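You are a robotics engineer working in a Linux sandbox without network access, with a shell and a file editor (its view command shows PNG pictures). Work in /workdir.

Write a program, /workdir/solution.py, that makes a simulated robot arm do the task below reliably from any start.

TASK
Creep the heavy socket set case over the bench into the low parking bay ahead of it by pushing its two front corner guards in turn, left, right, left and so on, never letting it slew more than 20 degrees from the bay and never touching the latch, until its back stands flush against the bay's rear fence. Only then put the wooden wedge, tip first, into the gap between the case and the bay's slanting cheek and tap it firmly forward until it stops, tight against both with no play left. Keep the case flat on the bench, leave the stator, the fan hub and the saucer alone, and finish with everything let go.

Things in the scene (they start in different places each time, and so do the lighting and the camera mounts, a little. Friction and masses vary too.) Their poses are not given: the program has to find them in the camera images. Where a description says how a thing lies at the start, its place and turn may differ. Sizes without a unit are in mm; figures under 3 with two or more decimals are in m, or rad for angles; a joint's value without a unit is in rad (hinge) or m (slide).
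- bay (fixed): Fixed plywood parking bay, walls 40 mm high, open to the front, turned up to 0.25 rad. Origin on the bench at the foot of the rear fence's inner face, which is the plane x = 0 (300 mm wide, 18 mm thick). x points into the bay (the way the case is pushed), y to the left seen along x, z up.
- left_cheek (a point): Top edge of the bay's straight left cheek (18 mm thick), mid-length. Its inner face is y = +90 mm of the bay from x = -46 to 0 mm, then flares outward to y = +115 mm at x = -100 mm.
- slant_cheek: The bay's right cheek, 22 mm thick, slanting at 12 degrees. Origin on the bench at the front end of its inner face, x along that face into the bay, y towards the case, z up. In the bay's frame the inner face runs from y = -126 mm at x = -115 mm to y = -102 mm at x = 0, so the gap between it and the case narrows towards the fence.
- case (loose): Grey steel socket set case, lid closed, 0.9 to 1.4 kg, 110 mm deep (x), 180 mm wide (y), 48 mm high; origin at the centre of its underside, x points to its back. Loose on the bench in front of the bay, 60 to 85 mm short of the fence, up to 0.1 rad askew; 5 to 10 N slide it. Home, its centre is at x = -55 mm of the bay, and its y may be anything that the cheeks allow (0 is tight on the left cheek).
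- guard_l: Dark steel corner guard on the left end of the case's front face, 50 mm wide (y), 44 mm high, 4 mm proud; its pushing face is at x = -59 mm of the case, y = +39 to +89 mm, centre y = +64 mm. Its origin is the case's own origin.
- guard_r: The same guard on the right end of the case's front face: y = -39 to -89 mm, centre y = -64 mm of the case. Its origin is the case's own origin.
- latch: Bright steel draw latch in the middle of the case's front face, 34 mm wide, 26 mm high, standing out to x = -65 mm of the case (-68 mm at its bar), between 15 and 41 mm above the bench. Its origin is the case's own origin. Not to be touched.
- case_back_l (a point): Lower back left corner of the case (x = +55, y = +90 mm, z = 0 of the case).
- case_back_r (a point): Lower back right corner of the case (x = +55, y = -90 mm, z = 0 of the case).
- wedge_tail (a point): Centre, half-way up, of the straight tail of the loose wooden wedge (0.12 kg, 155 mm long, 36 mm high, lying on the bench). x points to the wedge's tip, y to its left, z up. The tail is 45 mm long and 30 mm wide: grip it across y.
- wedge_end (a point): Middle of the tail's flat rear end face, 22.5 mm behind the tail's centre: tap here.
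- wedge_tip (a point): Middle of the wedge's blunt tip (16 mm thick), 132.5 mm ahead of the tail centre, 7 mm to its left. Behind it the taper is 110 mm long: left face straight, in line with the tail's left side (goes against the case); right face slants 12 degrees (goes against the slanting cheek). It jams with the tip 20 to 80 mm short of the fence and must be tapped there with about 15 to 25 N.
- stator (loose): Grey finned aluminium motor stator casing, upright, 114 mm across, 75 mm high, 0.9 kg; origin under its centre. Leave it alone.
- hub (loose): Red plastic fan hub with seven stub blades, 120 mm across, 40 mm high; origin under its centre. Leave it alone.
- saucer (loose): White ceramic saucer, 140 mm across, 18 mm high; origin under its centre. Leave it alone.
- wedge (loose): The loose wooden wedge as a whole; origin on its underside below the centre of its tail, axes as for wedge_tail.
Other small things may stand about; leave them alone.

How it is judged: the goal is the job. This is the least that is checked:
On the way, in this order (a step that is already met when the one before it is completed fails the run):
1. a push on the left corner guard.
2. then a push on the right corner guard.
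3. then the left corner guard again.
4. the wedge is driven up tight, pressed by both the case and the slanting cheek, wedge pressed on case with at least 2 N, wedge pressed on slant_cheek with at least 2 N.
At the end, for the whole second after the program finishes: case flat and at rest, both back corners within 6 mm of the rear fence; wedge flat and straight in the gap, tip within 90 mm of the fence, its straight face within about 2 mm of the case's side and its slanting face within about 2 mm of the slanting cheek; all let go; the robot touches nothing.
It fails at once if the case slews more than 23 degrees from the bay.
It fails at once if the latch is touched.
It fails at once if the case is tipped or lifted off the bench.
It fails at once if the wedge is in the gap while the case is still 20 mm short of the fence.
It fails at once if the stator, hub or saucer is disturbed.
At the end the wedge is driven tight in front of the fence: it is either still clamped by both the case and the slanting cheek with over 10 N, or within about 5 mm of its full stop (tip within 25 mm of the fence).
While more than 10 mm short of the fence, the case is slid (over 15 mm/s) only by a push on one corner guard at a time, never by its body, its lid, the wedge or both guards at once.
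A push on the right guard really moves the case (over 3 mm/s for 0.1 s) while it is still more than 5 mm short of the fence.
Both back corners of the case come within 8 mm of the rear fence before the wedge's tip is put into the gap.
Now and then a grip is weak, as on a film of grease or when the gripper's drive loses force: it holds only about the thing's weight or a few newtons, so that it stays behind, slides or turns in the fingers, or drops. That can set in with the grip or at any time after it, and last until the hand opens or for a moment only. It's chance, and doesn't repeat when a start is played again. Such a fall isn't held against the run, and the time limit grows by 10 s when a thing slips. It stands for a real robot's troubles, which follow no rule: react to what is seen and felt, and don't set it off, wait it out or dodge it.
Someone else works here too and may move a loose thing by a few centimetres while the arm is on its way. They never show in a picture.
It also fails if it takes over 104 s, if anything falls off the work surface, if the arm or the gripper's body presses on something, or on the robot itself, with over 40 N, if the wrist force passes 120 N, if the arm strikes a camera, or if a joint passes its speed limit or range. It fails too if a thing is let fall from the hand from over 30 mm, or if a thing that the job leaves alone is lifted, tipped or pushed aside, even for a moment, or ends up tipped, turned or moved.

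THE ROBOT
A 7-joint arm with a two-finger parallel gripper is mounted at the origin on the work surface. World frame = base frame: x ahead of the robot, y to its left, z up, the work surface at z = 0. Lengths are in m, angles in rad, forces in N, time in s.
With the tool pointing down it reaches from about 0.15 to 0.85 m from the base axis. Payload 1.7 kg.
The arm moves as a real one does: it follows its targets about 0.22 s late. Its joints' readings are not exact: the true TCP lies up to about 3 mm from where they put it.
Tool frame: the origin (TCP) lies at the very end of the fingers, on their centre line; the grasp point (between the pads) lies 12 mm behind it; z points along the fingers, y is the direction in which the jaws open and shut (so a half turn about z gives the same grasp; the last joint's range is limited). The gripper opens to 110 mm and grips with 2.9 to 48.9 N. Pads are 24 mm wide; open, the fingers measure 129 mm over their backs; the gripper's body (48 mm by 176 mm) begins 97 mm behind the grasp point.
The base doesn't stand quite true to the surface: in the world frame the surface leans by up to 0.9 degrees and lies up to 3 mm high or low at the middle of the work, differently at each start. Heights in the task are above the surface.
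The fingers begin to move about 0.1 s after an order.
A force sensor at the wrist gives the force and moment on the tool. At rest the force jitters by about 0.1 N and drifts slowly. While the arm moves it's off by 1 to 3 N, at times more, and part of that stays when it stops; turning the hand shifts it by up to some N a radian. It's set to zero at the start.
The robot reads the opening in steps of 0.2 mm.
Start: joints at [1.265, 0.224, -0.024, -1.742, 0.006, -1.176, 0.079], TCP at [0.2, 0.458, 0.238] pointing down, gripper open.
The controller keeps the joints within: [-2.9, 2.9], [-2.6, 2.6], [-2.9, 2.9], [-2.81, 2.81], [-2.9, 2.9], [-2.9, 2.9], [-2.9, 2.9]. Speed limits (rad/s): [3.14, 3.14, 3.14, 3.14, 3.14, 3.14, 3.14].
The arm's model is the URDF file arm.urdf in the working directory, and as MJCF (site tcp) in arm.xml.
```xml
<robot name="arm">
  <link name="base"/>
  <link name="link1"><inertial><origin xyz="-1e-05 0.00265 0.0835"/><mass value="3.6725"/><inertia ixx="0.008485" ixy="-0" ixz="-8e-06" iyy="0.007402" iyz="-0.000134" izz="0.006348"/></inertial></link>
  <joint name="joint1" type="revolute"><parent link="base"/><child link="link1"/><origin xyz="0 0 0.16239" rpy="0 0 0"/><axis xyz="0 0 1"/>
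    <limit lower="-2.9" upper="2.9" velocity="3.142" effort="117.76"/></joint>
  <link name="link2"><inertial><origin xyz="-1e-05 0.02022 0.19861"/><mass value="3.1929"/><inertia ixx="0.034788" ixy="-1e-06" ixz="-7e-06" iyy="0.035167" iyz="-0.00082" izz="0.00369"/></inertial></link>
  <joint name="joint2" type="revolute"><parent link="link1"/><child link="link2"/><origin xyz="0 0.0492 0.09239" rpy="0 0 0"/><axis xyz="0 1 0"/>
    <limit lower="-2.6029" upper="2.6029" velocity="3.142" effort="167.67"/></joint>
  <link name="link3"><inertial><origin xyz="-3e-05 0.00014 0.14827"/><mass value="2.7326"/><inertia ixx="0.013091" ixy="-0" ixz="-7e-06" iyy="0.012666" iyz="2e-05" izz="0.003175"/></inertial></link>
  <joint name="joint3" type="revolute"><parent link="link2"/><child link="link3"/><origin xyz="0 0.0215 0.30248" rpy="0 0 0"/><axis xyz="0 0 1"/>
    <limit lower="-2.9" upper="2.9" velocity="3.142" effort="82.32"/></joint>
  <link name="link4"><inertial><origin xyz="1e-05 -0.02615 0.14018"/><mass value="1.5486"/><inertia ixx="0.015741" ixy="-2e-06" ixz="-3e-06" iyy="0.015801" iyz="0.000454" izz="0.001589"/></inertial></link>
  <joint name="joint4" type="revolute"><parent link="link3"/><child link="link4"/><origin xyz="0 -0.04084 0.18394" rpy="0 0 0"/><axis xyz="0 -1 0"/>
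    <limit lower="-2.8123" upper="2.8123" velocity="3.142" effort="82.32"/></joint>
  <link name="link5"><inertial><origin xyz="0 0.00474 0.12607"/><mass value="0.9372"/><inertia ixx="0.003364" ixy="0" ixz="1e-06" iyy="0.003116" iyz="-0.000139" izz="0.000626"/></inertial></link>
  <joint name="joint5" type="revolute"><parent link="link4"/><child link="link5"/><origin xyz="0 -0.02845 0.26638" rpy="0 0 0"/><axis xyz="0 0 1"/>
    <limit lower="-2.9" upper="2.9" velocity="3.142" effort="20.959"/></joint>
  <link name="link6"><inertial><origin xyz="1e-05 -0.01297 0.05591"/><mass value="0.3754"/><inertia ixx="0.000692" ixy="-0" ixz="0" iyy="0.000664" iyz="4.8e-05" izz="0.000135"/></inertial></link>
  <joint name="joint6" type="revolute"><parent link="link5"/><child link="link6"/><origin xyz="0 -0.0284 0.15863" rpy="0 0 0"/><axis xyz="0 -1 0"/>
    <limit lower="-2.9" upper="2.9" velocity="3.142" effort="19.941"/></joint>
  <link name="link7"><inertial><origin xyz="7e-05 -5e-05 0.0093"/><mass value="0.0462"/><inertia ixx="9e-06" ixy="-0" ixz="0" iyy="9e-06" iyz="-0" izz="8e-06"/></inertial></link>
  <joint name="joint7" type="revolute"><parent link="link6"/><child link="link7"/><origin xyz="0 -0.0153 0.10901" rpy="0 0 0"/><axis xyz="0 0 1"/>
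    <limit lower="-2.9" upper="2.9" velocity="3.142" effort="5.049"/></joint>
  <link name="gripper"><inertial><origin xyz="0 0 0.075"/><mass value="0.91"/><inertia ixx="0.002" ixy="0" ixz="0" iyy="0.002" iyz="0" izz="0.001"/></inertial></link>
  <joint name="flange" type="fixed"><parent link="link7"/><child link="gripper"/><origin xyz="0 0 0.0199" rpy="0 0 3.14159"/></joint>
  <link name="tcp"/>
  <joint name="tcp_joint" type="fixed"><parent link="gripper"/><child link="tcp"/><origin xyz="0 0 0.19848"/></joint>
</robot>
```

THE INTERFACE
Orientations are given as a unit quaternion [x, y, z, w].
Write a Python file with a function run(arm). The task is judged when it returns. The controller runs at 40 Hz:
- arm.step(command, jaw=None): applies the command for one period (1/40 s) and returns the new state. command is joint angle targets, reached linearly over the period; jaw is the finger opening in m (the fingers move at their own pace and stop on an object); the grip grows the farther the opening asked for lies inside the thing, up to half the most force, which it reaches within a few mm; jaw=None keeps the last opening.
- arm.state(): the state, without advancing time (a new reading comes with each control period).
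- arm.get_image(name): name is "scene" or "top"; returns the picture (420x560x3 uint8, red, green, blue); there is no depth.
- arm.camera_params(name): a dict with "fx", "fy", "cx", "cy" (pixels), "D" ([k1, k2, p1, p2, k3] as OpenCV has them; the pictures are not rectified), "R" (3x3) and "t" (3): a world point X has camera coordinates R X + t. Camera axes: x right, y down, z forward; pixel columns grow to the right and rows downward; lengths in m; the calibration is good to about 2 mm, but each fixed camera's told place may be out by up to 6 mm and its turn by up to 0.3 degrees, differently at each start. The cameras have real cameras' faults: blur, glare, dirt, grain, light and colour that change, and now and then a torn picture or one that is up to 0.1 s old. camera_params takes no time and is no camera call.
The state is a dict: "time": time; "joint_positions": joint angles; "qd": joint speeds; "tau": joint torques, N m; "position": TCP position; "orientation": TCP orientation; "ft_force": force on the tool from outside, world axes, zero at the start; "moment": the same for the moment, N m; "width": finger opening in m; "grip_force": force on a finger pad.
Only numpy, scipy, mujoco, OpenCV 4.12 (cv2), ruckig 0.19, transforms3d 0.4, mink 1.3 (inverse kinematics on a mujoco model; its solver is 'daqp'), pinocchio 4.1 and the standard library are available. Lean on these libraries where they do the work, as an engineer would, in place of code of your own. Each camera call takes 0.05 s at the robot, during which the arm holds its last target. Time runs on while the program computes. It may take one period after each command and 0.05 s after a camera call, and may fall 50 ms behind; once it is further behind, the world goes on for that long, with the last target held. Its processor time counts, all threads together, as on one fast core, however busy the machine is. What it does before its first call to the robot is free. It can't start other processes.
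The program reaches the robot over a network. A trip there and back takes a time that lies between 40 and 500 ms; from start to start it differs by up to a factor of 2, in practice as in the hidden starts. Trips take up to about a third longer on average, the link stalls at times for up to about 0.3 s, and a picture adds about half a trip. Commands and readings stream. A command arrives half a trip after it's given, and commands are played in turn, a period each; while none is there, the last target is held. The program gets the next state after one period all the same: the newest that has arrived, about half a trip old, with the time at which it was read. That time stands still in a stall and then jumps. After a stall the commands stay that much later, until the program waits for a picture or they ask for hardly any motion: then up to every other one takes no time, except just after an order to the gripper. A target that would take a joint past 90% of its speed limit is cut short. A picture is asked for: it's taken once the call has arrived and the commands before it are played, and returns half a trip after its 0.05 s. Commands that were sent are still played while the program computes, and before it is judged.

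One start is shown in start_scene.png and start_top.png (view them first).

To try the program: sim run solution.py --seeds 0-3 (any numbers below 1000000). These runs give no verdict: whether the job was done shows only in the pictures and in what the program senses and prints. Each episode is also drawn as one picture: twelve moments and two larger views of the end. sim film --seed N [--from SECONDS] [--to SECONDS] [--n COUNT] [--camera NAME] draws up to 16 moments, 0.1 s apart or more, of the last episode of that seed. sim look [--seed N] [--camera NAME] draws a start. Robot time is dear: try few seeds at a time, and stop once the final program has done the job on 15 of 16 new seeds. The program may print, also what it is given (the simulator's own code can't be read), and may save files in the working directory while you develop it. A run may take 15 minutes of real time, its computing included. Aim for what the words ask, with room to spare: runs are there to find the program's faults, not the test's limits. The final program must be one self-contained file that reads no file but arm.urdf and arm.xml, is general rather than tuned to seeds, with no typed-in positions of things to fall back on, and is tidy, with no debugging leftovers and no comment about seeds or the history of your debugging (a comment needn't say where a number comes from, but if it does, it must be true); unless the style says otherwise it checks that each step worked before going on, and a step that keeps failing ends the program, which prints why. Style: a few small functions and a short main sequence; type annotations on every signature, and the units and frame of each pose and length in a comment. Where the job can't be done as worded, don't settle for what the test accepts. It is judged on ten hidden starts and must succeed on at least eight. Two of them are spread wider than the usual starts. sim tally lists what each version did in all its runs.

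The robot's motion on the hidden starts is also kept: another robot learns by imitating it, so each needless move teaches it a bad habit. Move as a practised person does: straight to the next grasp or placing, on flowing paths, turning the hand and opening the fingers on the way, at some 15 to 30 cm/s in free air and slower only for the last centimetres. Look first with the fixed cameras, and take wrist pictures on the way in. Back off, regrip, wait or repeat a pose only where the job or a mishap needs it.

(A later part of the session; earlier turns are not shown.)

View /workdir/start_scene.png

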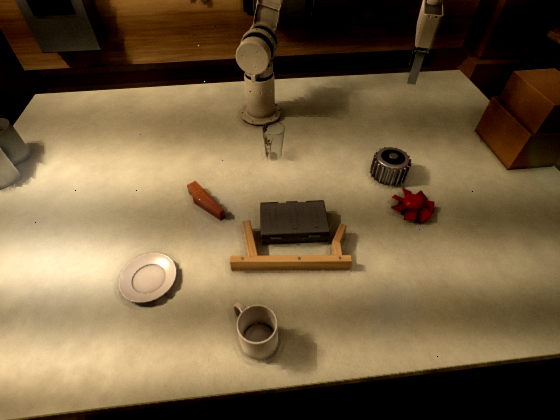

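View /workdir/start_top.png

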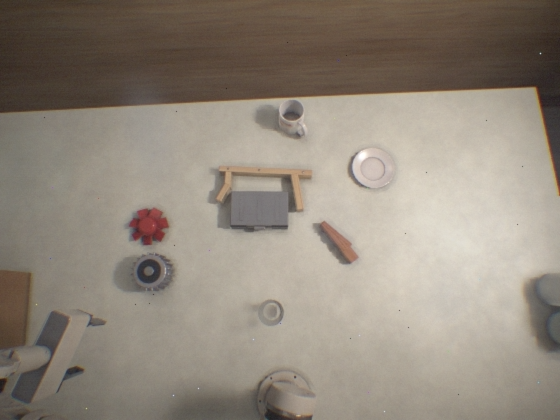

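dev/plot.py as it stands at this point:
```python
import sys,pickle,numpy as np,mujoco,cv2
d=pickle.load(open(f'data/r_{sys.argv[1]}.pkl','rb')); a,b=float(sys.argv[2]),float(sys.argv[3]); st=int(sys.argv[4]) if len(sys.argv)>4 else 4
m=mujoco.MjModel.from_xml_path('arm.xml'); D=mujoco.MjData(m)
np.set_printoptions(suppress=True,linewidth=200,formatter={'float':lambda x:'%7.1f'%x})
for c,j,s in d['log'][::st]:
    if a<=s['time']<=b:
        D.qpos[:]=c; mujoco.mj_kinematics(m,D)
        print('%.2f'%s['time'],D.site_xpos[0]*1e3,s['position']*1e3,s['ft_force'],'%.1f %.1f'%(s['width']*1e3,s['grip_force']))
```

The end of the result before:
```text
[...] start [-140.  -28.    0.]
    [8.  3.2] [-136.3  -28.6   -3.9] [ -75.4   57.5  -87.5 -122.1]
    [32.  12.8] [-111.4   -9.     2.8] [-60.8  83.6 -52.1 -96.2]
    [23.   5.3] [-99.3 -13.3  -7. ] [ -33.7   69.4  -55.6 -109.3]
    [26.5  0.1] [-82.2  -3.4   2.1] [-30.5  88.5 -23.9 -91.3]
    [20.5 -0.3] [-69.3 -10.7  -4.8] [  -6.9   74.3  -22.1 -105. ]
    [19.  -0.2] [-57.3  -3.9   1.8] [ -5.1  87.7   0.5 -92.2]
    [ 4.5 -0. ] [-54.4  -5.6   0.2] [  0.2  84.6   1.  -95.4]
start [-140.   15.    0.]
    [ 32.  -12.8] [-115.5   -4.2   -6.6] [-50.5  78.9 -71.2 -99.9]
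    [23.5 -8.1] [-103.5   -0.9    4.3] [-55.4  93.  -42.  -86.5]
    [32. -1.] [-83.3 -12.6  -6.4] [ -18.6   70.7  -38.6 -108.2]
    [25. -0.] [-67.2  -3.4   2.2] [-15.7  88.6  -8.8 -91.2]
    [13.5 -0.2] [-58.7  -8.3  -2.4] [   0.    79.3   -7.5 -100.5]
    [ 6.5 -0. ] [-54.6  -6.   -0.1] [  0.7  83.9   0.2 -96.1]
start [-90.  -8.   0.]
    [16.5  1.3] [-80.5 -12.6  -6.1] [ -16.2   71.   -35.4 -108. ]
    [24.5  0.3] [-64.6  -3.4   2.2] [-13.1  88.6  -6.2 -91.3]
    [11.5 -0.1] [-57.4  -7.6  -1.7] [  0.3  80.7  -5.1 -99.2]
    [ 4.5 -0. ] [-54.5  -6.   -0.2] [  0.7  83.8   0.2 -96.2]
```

```bash
cd /workdir; sim run dev/trial.py --seeds 0-1
```

```text
seed 0: ran (27.65 s, 0.92 s of it while the program computed)
  peaks (forces smoothed over 0.04 s; joint_speed as a share of its limit): {'wrist_N': 37.61, 'joint_speed': 0.34}
  printed:
      look case t=3.9 [-120.8   -5.6    3.3] exp [-121.9   -5.6    2.8] 0.77 0.85
    stroke 1 [26.5  3.2  0.   0. ] False [-71.1  87.4 -60.7 -92.3]
      look case t=5.8 [-105.4  -12.6   -6.5] exp [-105.7  -12.6   -6.9] 0.74 0.87
       off [ 1.1  0.6 -0.2  0.3] [-2.7  0.3  2.9]
    stroke -1 [25.5 -0.1  0.   0. ] False [ -40.5   70.6  -61.  -108.3]
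      look case t=7.8 [-88.3  -4.3   2.2] exp [-89.1  -3.3   2.3] 0.79 0.87
       off [-1.1  0.7 -0.3  0.1] [-2.  -0.5 -0.9]
    stroke 1 [22.5  0.5  0.   0. ] False [-36.8  87.8 -29.8 -92.1]
      look case t=9.8 [-73.5 -11.   -4.7] exp [-74.6 -11.7  -5.7] 0.8 0.82
       off [ 0.7  0.5 -0.4  0.1] [-2.3  0.1 -0.2]
    stroke -1 [20.5  0.1  0.   0. ] True [ -11.3   74.2  -26.1 -105.2]
      look case t=11.8 [-58.5  -3.6   1.6] exp [-60.5  -3.5   2.3] 0.82 0.87
       off [-0.9 -0.6  0.2  1.3] [-14.9   0.7  10.7]
    stroke 1 [ 5.5 -0.2  0.   0. ] True [ -6.1  87.9  -1.1 -92. ]
      look case t=13.6 [-56.   -5.2   0.4] exp [-55.   -5.6  -0.2] 0.79 0.86
       off [ 0.2 -0.   0.2  1.3] [-20.2   1.5  16.4]
      look wedge t=15.8 [-163.9 -256.7   -1.8] exp [-164.6 -256.8   -1.6] 0.81 0.89
    grip 0.029886999999999997 24.413399398326874
      look wedge t=18.6 [-260.8 -116.8   -0.4] exp [-260.5 -115.2    0. ] 0.88 0.89
    in hand [-2.9  0.2  0.4] [-0.190823   -0.11172307  0.        ] [-1.36475793  0.78523889 -1.48580361] 0.029886999999999997
      look wedge t=20.7 [-194.8 -112.2   -0.8] exp [-190.8 -111.7    0. ] 0.87 0.9
    tap [-188.5 -104.9   -3.6   15.6] [-22.4   2.3  23.9] 23.7417
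    tap [-188.4 -103.7   -1.7   15. ] [-16.6  -2.7  -2.5] 24.9417
      look wedge t=25.9 [-153.3 -105.4   -1.6] exp [-155. -105.    0.] 0.86 0.88
      look case t=26.2 [-56.9   0.7  -0.4] exp [-56.   -5.2   0.4] 0.82 0.91
    key 0.01248
seed 1: ran (33.16 s, 1.8 s of it while the program computed)
  peaks (forces smoothed over 0.04 s; joint_speed as a share of its limit): {'wrist_N': 36.83, 'joint_speed': 0.37}
  printed:
      look case t=5.2 [-132.8  -10.9   -0.8] exp [-132.9  -10.3   -0.9] 0.8 0.86
    stroke 1 [15.5  2.5  0.   0. ] False [ -76.5   78.3  -79.  -101.7]
      look case t=6.8 [-122.3  -15.2   -8.9] exp [-124.4  -14.3   -7. ] 0.79 0.88
       off [-2.7 -0.4 -0.3  0.4] [-2.9  0.5  5. ]
    stroke -1 [32.   0.2  0.   0. ] False [ -54.2   65.2  -81.9 -112.6]
      look case t=9.0 [-100.2   -5.     1.6] exp [-101.5   -3.1    2.1] 0.79 0.88
       off [-1.5  1.1 -0.4  0.3] [-2.6 -1.9 -0.1]
    stroke 1 [24.5  0.6  0.   0. ] False [-47.8  86.5 -42.7 -93.4]
      look case t=10.9 [-86.4  -9.4  -5.5] exp [-85.5 -12.8  -7. ] 0.74 0.9
       off [ 3.5 -1.9 -0.2  0. ] [-1.7  0.1  0.1]
    stroke -1 [20.  -1.8  0.   0. ] False [ -23.    74.9  -40.3 -104.3]
      look case t=12.8 [-32.3  -5.   -0.4] exp [-74.3  -3.3   2. ] 0.6 0.86
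      look case t=13.1 [-70.6  -6.6   1.7] exp [-74.3  -3.3   2. ] 0.83 0.86
       off [-3.2  3.   0.1  0.1] [-2.4 -1.6 -0.1]
    stroke 1 [13.   1.2  0.   0. ] False [-18.2  84.9 -13.  -95. ]
      look case t=14.8 [-65.2  -6.8  -2.3] exp [-62.9 -10.4  -3.2] 0.82 0.91
       off [ 3.4 -2.5 -0.3  0.1] [-2.4  0.1  2.2]
    stroke -1 [11.5 -0.7  0.   0. ] True [ -6.6  80.9 -13.9 -98.9]
      look case t=16.6 [-56.9  -5.8   0.9] exp [-58.3  -3.2   1.9] 0.86 0.88
       off [-3.4  2.1  0.3  1.3] [-22.6   2.7  23. ]
    stroke 1 [3.  0.1 0.  0. ] True [ -3.4  85.   -0.5 -94.9]
      look case t=18.2 [-57.1  -5.8   0.3] exp [-55.1  -6.8  -0.2] 0.85 0.88
       off [ 2.3 -1.7 -0.7  1.5] [-16.   -0.4  16.6]
      look wedge t=21.3 [-3.614e+02 -4.461e+02  3.000e-01] exp [-358.9 -446.8    1. ] 0.92 0.9
    grip 0.030133999999999998 18.32943856716156
      look wedge t=24.9 [-264.  -111.3   -3.4] exp [-260.5 -115.8    0. ] 0.77 0.91
    in hand [ 0.7 -5.6  3.4] [-0.1936378 -0.1123215  0.       ] [ 0.44968892 -0.25668142 -1.12666033] 0.030133999999999998
      look wedge t=26.9 [-192.3 -115.9    1.6] exp [-193.6 -112.3    0. ] 0.77 0.92
    tap [-190.4 -112.3   -3.3   15.7] [-19.2  -5.3  19.1] 29.5917
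    tap [-190.3 -111.1   -2.8   15. ] [-16.3  -6.2  -3.4] 30.575
      look wedge t=31.5 [-151.  -103.7    0.8] exp [-155. -105.    0.] 0.79 0.9
      look case t=31.7 [-56.7   0.5   0. ] exp [-57.1  -5.8   0.3] 0.9 0.9
    key 0.01091
seed 0 drawn, picture: /workdir/pics/film_11_0.png
seed 1 drawn, picture: /workdir/pics/film_11_1.png
2 run
```

View /workdir/pics/film_11_1.png

```bash
cd /workdir; python dev/plot.py 0.01091 21 32 4; python dev/plot.py 0.01248 20.7 25.5 4
cat > dev/show.py <<'E'
import sys,pickle,cv2,numpy as np
d=pickle.load(open(f'/workdir/data/r_{sys.argv[1]}.pkl','rb')); x,y=int(sys.argv[2]),int(sys.argv[3])
ims=[cv2.putText(cv2.resize(d['img'][int(k)][2][y:y+140,x:x+160,::-1],None,fx=4,fy=4,interpolation=cv2.INTER_CUBIC),'%.1f'%d['img'][int(k)][1],(5,25),0,.8,(0,255,255),2) for k in sys.argv[4:]]
while len(ims)%3: ims.append(ims[0]*0)
cv2.imwrite('/workdir/pics/z.png',(255*(np.vstack([np.hstack(ims[i:i+3]) for i in range(0,len(ims),3)])/255)**.7).astype('uint8'))
E
python dev/show.py 0.01091 250 120 5 6 7 -4 -3 -2
```

View /workdir/pics/z.png

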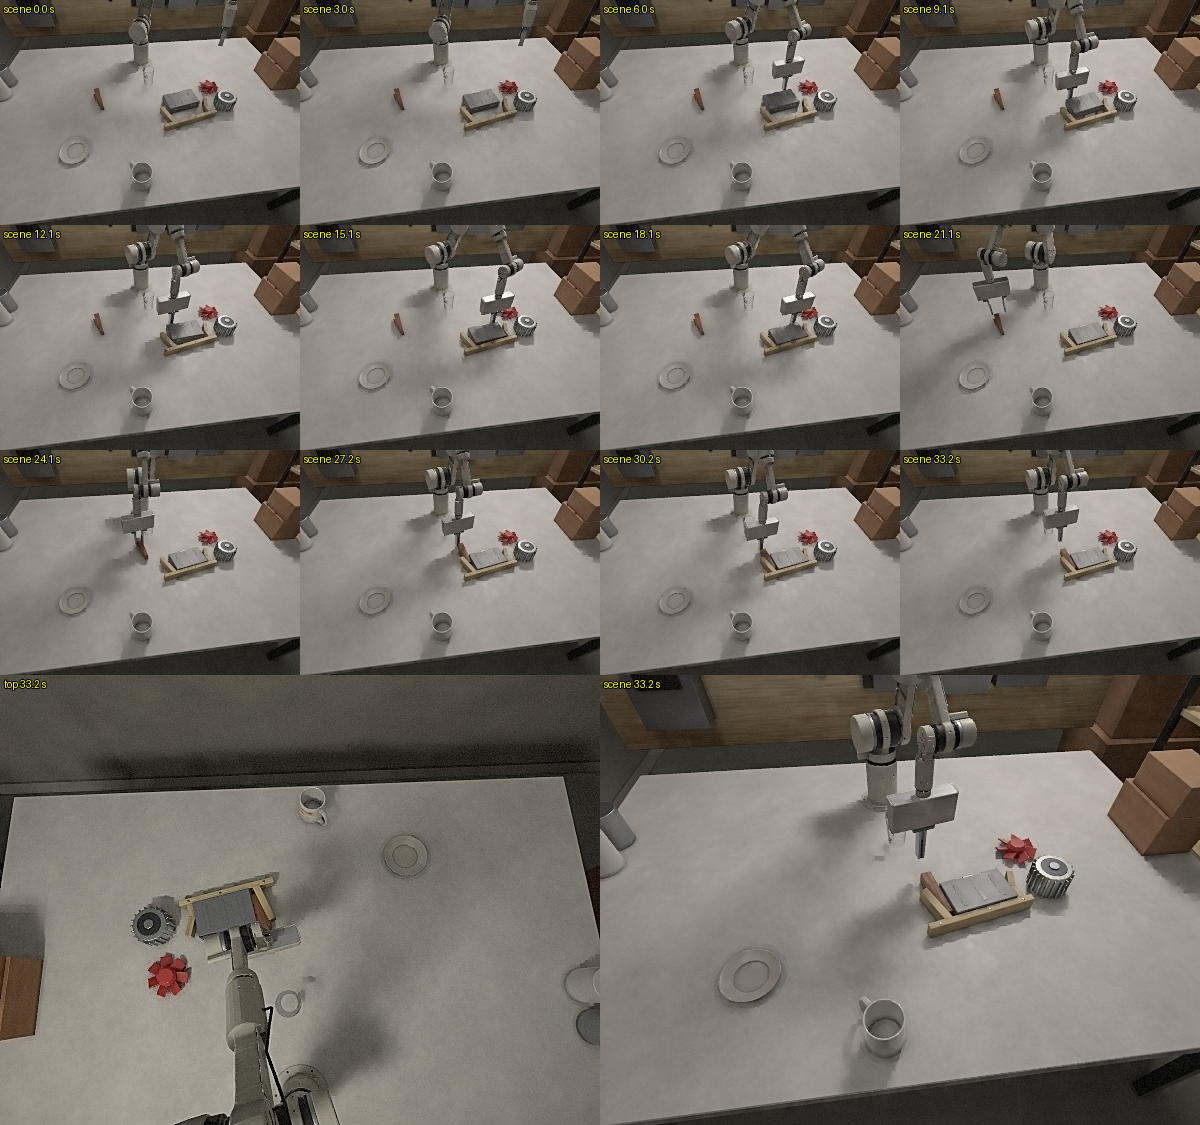

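```text
21.33 [  331.8  -287.6    69.8] [  331.3  -285.5    70.3] [   -0.2     0.3     0.0] 65.9 0.0
21.44 [  329.3  -287.5    64.8] [  331.5  -286.6    70.2] [   -0.3    -0.0     0.2] 65.9 0.0
21.54 [  329.2  -287.5    57.3] [  331.8  -287.0    70.1] [   -0.3     0.4     0.3] 65.9 0.0
21.64 [  329.2  -287.5    40.9] [  331.7  -287.5    69.3] [   -0.0     0.2     0.6] 65.9 0.0
21.73 [  329.2  -287.5    23.5] [  331.3  -288.0    66.5] [   -0.3    -0.7     1.8] 65.9 0.0
21.84 [  329.2  -287.5    14.0] [  330.5  -288.0    58.7] [    0.1    -0.2     1.7] 65.9 0.0
21.94 [  329.2  -287.5    13.0] [  330.1  -287.9    46.0] [    0.1     0.2    -0.3] 65.9 0.0
22.04 [  329.2  -287.5    13.0] [  329.4  -287.5    31.5] [    0.3    -0.5    -0.2] 65.9 0.0
22.13 [  329.2  -287.5    13.0] [  328.8  -287.1    21.6] [    0.2     0.4    -1.1] 65.9 0.0
22.24 [  329.2  -287.5    13.0] [  328.8  -287.2    16.1] [    0.3     0.3    -0.1] 65.9 0.0
22.34 [  329.2  -287.5    13.0] [  329.2  -287.5    14.5] [   -0.4    -0.0     0.5] 57.3 0.0
22.43 [  329.2  -287.5    13.0] [  329.4  -287.6    14.0] [   -0.1     0.0     0.3] 43.2 0.0
22.54 [  329.2  -287.5    13.2] [  329.5  -287.7    13.8] [   -0.5     0.8     4.5] 30.1 24.1
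22.64 [  329.2  -287.4    19.7] [  329.5  -287.7    13.8] [   -0.7     0.8     5.1] 30.1 24.1
22.74 [  329.4  -285.8    21.0] [  329.5  -287.7    13.7] [   -0.8     1.2     7.2] 30.1 24.1
22.82 [  330.2  -279.6    21.0] [  329.5  -287.7    13.8] [    0.1     0.1    -0.6] 30.1 24.1
22.93 [  331.9  -267.1    21.0] [  328.2  -286.7    15.9] [   -0.0     0.7    -0.4] 30.1 24.1
23.03 [  334.4  -247.9    21.0] [  328.9  -285.9    18.5] [   -0.4     0.1    -1.1] 30.1 24.1
23.13 [  337.8  -222.7    21.0] [  330.3  -281.4    20.1] [   -1.0    -0.8    -2.4] 30.1 24.1
23.24 [  341.7  -192.7    21.0] [  331.5  -269.8    20.5] [   -0.4    -0.9    -0.6] 30.1 24.1
23.34 [  346.1  -160.0    21.0] [  334.0  -253.2    20.7] [   -2.2    -1.0    -0.9] 30.1 24.1
23.44 [  350.5  -126.7    21.0] [  337.4  -231.1    20.8] [   -0.8    -0.6    -1.5] 30.1 24.1
23.54 [  354.6   -95.1    21.0] [  341.4  -204.0    20.8] [   -0.3     0.1    -2.1] 30.1 24.1
23.64 [  358.3   -67.4    21.0] [  345.7  -173.5    20.9] [   -2.4    -0.2    -2.2] 30.1 24.1
23.74 [  361.3   -45.2    21.0] [  350.1  -141.7    21.0] [   -0.6    -1.4    -1.2] 30.1 24.1
23.84 [  363.2   -28.4    21.0] [  354.2  -110.5    21.0] [   -0.8    -0.5    -1.0] 30.1 24.1
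23.94 [  363.3   -12.5    21.0] [  357.7   -82.1    21.0] [    0.5     0.8    -0.7] 30.1 24.1
24.03 [  361.5     4.9    21.0] [  360.2   -59.8    21.0] [    1.0     1.2    -1.2] 30.1 24.1
24.14 [  358.7    23.3    21.0] [  362.2   -38.1    21.0] [   -1.5     1.2    -0.2] 30.1 24.1
24.23 [  355.9    40.5    21.0] [  362.7   -21.7    20.9] [   -0.6     0.3    -1.0] 30.1 24.1
24.34 [  354.0    52.2    21.0] [  361.7    -2.5    20.9] [    0.9    -3.4    -0.8] 30.1 24.1
24.43 [  353.3    56.8    21.0] [  359.8    13.9    20.9] [   -0.2    -1.0    -1.2] 30.1 24.1
24.53 [  353.3    57.0    21.0] [  357.3    30.8    20.9] [    0.5     0.6    -2.7] 30.1 24.1
24.63 [  353.3    57.0    21.0] [  355.2    44.1    21.0] [   -1.3     0.7    -2.7] 30.1 24.1
24.98 [  353.6    55.8    21.0] [  353.3    56.2    21.0] [   -0.0    -0.2    -1.4] 30.1 24.1
25.07 [  355.1    52.0    21.0] [  353.3    56.5    21.0] [   -0.0    -0.1    -1.0] 30.1 24.1
25.18 [  360.6    53.3    20.6] [  353.3    56.6    21.0] [    0.1     0.0    -1.1] 30.1 24.1
25.28 [  373.5    56.9    19.6] [  353.4    55.7    21.0] [   -0.0     0.3    -0.9] 30.1 24.1
25.38 [  390.8    61.8    18.3] [  354.7    54.0    21.0] [   -1.3     0.5    -1.5] 30.1 24.1
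25.48 [  407.5    66.6    17.1] [  359.6    54.1    20.8] [   -0.8    -0.4    -0.9] 30.1 24.1
25.58 [  418.6    69.7    16.3] [  371.5    56.6    20.1] [   -0.6    -0.2    -1.1] 30.1 24.1
25.68 [  422.3    70.8    16.0] [  386.3    60.3    19.0] [    0.6    -0.5    -1.9] 30.1 24.1
25.78 [  422.5    70.8    16.0] [  401.0    64.0    17.8] [   -0.8    -1.5    -2.4] 30.1 24.2
25.88 [  422.5    70.8    16.0] [  411.3    66.6    16.8] [    1.3    -1.9    -1.0] 30.1 24.3
25.98 [  422.5    70.8    16.0] [  417.4    68.1    16.2] [    0.1    -2.9    -1.4] 30.1 24.4
26.08 [  422.5    70.8    16.0] [  420.1    68.8    16.0] [    0.6    -2.8    -1.2] 30.1 24.3
26.18 [  422.5    70.8    16.0] [  421.8    69.8    16.3] [   -0.3     0.2    -0.2] 35.6 0.0
26.28 [  418.6    69.9    16.0] [  422.6    70.5    16.4] [   -0.1     0.1    -0.1] 44.5 0.0
26.38 [  402.9    66.3    16.0] [  422.6    70.5    16.3] [   -0.2     0.1    -0.3] 45.7 0.0
26.48 [  385.4    62.2    16.0] [  422.5    70.5    16.3] [   -0.1     0.2    -0.1] 45.9 0.0
26.58 [  378.7    60.7    16.0] [  418.7    69.8    15.8] [    0.7     0.8    -0.9] 45.9 0.0
26.68 [  378.6    60.7    16.0] [  407.9    67.4    15.5] [   -0.6    -0.5    -0.1] 45.9 0.0
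27.02 [  378.6    60.7    16.0] [  380.9    61.5    16.1] [   -0.2     0.4     0.2] 23.2 0.0
27.12 [  378.6    60.7    16.0] [  379.8    61.3    16.0] [   -0.2    -0.6     0.5] 7.4 0.5
27.22 [  379.6    60.5    15.8] [  379.0    61.0    15.9] [   -0.7    -1.1     0.3] 1.2 1.0
27.32 [  388.1    59.2    13.6] [  378.7    61.0    15.8] [   -0.3    -0.6    -0.0] 0.5 0.2
27.43 [  391.0    58.9    16.2] [  378.7    61.0    15.9] [   -0.2    -0.4    -0.3] 0.5 0.2
27.52 [  392.0    59.1    16.4] [  379.5    60.8    15.6] [   -3.1    -1.5     3.3] 0.5 1.4
27.62 [  393.5    59.5    16.1] [  383.6    59.9    14.7] [   -3.0    -1.7     3.8] 0.5 1.9
27.73 [  396.6    60.2    15.7] [  388.0    59.4    15.0] [   -2.1    -1.5    -0.7] 0.5 1.2
27.82 [  399.8    60.9    15.8] [  390.3    59.3    15.6] [   -3.0    -1.7     0.1] 0.5 1.2
27.93 [  402.2    61.8    16.0] [  392.4    59.5    15.8] [   -3.0    -1.8    -0.4] 0.5 1.2
28.02 [  404.5    62.9    15.9] [  395.3    60.0    15.8] [   -2.2    -1.4    -0.4] 0.5 1.1
28.12 [  407.1    64.2    15.8] [  398.3    60.6    15.8] [   -1.6    -1.7    -0.1] 0.5 1.1
28.22 [  409.8    65.5    15.9] [  400.8    61.3    15.9] [   -1.8    -1.4    -0.5] 0.5 1.1
28.32 [  412.4    66.6    15.9] [  403.5    62.0    15.9] [   -1.7    -2.6    -0.5] 0.5 1.1
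28.41 [  414.6    67.4    16.2] [  405.6    62.7    15.9] [   -2.0    -2.9    -0.9] 0.5 1.0
28.52 [  417.2    68.9    15.8] [  408.5    64.1    15.9] [   -1.3    -2.4     0.2] 0.5 1.0
28.62 [  419.8    70.0    16.0] [  410.7    65.3    15.9] [   -2.2    -2.5    -0.7] 0.5 1.0
28.73 [  422.1    71.1    16.0] [  413.2    66.6    16.0] [   -1.1     0.1     0.2] 0.5 0.4
28.82 [  424.7    72.3    16.0] [  415.1    67.6    16.1] [   -2.0    -2.3     1.7] 0.5 1.3
28.93 [  426.7    73.1    16.1] [  417.4    68.7    16.0] [   -2.7    -2.4     1.7] 0.5 1.3
29.02 [  429.0    74.3    16.0] [  419.4    69.5    16.0] [   -3.2    -4.3     2.4] 0.5 2.1
29.12 [  430.8    75.0    16.2] [  420.9    70.0    15.8] [   -4.6    -6.2     3.9] 0.5 3.3
29.23 [  432.4    75.7    16.2] [  423.1    70.6    15.7] [   -2.1     0.5    -1.2] 0.5 0.4
29.32 [  434.7    76.9    16.1] [  424.6    71.5    15.7] [   -8.7    -7.3     8.0] 0.5 4.6
29.43 [  435.9    77.1    16.4] [  424.7    71.5    15.7] [  -11.8    -8.2    12.1] 0.5 6.5
29.52 [  436.4    77.3    16.6] [  424.8    71.5    15.7] [  -15.7    -9.6    17.1] 0.5 8.5
29.62 [  436.6    77.3    16.6] [  424.9    71.4    15.7] [  -18.9   -10.8    21.5] 0.5 10.5
29.73 [  429.2    75.6    15.2] [  425.0    71.4    15.7] [  -22.2   -11.2    24.4] 0.5 12.1
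29.82 [  420.3    73.6    13.5] [  425.0    71.4    15.8] [  -23.8   -11.5    25.1] 0.5 12.9
29.93 [  426.4    75.0    14.3] [  425.0    71.4    15.8] [  -24.2   -12.0    25.7] 0.5 13.2
30.01 [  430.5    76.0    14.8] [  425.0    71.5    15.5] [  -18.0    -9.7    21.2] 0.5 10.1
30.12 [  433.6    76.7    17.5] [  424.9    72.1    14.4] [   -5.4    -4.6     4.2] 0.5 2.8
30.23 [  435.7    77.1    18.1] [  424.8    72.6    14.1] [   -5.1    -5.5     2.1] 0.5 2.9
30.32 [  436.5    77.3    18.3] [  424.8    72.6    14.2] [   -7.5    -7.1    -2.0] 0.5 4.3
30.43 [  436.9    77.4    18.5] [  424.8    72.6    14.6] [  -10.7    -8.9    -2.2] 0.5 6.4
30.52 [  437.0    77.5    18.5] [  424.8    72.6    14.9] [  -14.1   -10.4    -2.0] 0.5 8.0
30.62 [  436.4    77.3    18.4] [  424.8    72.6    15.0] [  -15.7   -11.3    -1.9] 0.5 8.9
30.72 [  426.3    75.0    16.7] [  424.8    72.6    15.1] [  -16.8   -11.4    -1.9] 0.5 9.4
30.82 [  410.8    71.4    15.3] [  424.8    72.6    15.1] [  -17.0   -11.7    -1.9] 0.5 9.6
30.92 [  404.9    70.0    26.3] [  424.8    72.6    15.0] [  -14.5   -11.2     1.3] 0.5 8.6
31.02 [  404.9    70.0    48.0] [  424.8    72.8    15.0] [   -2.7    -3.5    -2.6] 0.5 1.6
31.12 [  404.9    70.0    66.7] [  420.0    73.2    16.9] [    0.5     0.6    -1.3] 0.5 0.0
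31.22 [  404.9    70.0    72.9] [  411.3    71.9    24.6] [   -1.4     0.1    -0.4] 0.5 0.0
20.82 [  385.6  -127.4    16.0] [  387.5  -127.5    16.1] [    0.2    -0.6     0.2] 16.8 0.0
20.92 [  385.6  -127.4    16.0] [  386.7  -127.4    16.0] [    0.2    -0.7    -0.4] 3.7 0.0
21.02 [  390.2  -128.5    14.5] [  386.2  -127.3    15.9] [    0.4    -0.4     0.0] 0.5 0.0
21.12 [  394.8  -129.7    13.0] [  386.0  -127.2    15.9] [    0.5    -0.5     0.1] 0.5 0.0
21.23 [  397.0  -130.2    16.2] [  385.9  -127.2    15.9] [    0.7    -0.6     0.1] 0.5 0.0
21.32 [  398.1  -130.5    16.4] [  387.8  -127.6    15.4] [    0.1    -0.5     0.1] 0.5 0.0
21.43 [  400.5  -131.1    15.9] [  392.2  -128.6    15.0] [    0.9     0.1    -0.2] 0.5 0.0
21.52 [  403.9  -131.9    15.7] [  395.0  -129.2    15.6] [   -0.2    -0.4    -0.5] 0.5 0.4
21.62 [  406.7  -132.3    16.0] [  396.8  -129.6    15.9] [    0.3    -0.2    -0.6] 0.5 0.1
21.72 [  409.0  -132.4    16.0] [  398.9  -130.0    15.9] [   -0.1    -0.4     0.2] 0.5 0.2
21.81 [  411.5  -132.4    15.9] [  401.4  -130.8    15.9] [    0.6     0.1     0.2] 0.5 0.2
21.92 [  414.2  -132.5    15.9] [  404.5  -131.6    15.9] [    0.3    -0.2     0.8] 0.5 0.1
22.02 [  417.0  -132.6    16.0] [  406.9  -132.2    15.9] [    0.2     0.2    -0.2] 0.5 0.5
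22.12 [  419.0  -132.9    16.2] [  407.7  -132.2    15.7] [   -3.5     2.7     3.6] 0.5 2.3
22.23 [  420.6  -132.9    16.2] [  410.2  -132.3    15.7] [   -3.4     3.2     3.5] 0.5 2.3
22.31 [  423.1  -132.8    16.0] [  412.6  -132.4    15.7] [   -3.2     3.8     3.4] 0.5 2.4
22.42 [  425.6  -132.9    16.0] [  415.1  -132.5    15.7] [   -3.5     3.9     2.0] 0.5 2.3
22.51 [  427.8  -133.1    16.1] [  416.8  -132.6    15.7] [   -3.7     4.1     3.2] 0.5 2.5
22.62 [  429.8  -133.1    16.1] [  419.2  -132.6    15.7] [   -4.5     3.6     3.5] 0.5 2.6
22.72 [  432.1  -133.2    16.1] [  421.4  -132.6    15.7] [   -3.7     4.0     3.5] 0.5 2.6
22.82 [  434.3  -133.3    16.1] [  423.8  -132.7    15.7] [   -3.4     5.1     3.1] 0.5 2.6
22.92 [  436.6  -133.4    16.1] [  425.8  -132.8    15.7] [   -3.9     4.6     4.0] 0.5 2.6
23.02 [  438.7  -133.5    16.1] [  428.0  -132.9    15.7] [   -4.4     4.6     3.7] 0.5 2.6
23.12 [  440.9  -133.5    16.0] [  430.4  -132.9    15.7] [   -4.1     4.4     4.1] 0.5 2.6
23.21 [  443.0  -133.6    16.1] [  432.3  -133.0    15.7] [   -4.3     5.0     3.5] 0.5 2.7
23.32 [  445.3  -133.6    16.0] [  434.4  -133.0    15.7] [   -5.7     5.1     5.2] 0.5 3.6
23.43 [  447.0  -133.8    16.2] [  435.9  -132.9    15.7] [   -7.0     5.8     8.1] 0.5 4.4
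23.52 [  448.4  -134.0    16.4] [  436.1  -132.9    15.7] [  -12.4     5.0    14.6] 0.5 6.9
23.62 [  448.9  -134.2    16.6] [  436.1  -132.9    15.6] [  -16.1     5.5    17.6] 0.5 8.9
23.73 [  449.1  -134.2    16.6] [  436.1  -132.9    15.6] [  -20.6     6.6    23.1] 0.5 11.2
23.81 [  446.8  -133.7    16.2] [  436.0  -132.9    15.7] [  -22.5     7.4    24.8] 0.5 12.4
23.91 [  435.6  -130.8    14.1] [  436.0  -132.9    15.7] [  -24.0     7.7    25.5] 0.5 13.2
24.02 [  434.7  -130.6    13.7] [  436.0  -132.9    15.7] [  -25.2     8.4    26.1] 0.5 13.8
24.06 [  441.7  -132.4    14.7] [  436.0  -132.9    15.7] [  -25.0     8.2    25.9] 0.5 13.7
24.06 [  443.9  -132.9    17.0] [  436.0  -132.9    15.7] [  -25.0     8.2    25.9] 0.5 13.7
24.31 [  447.0  -133.7    17.9] [  436.2  -132.8    14.1] [   -1.8    -1.0     2.2] 0.5 1.2
24.42 [  448.3  -134.0    18.3] [  435.8  -132.5    13.8] [    0.7    -1.0     0.5] 0.5 0.0
24.52 [  448.4  -134.1    18.5] [  435.0  -131.9    13.6] [    0.3    -1.0     0.2] 0.5 0.0
24.62 [  448.7  -134.1    18.3] [  436.5  -131.8    14.2] [   -3.2    -0.1    -1.6] 0.5 2.2
24.73 [  449.1  -134.2    18.4] [  436.5  -131.8    14.5] [  -10.4     0.1    -1.9] 0.5 4.9
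24.82 [  449.2  -134.3    18.5] [  436.5  -131.8    14.8] [  -14.0     0.5    -2.8] 0.5 6.9
24.92 [  449.3  -134.3    18.5] [  436.4  -131.8    15.0] [  -16.2     0.5    -2.7] 0.5 8.0
25.02 [  447.3  -133.8    18.2] [  436.4  -131.8    15.1] [  -17.4     0.4    -2.7] 0.5 8.7
25.12 [  434.6  -130.6    16.0] [  436.4  -131.8    15.1] [  -18.6     0.6    -2.1] 0.5 9.2
25.22 [  420.5  -127.1    16.5] [  436.4  -131.7    15.1] [  -19.0     0.6    -1.8] 0.5 9.5
25.32 [  417.2  -126.3    31.2] [  436.4  -131.7    15.1] [  -18.2     0.5    -1.1] 0.5 9.0
25.42 [  417.2  -126.3    53.5] [  436.4  -131.8    15.0] [   -9.3     0.1    -0.9] 0.5 4.8
```

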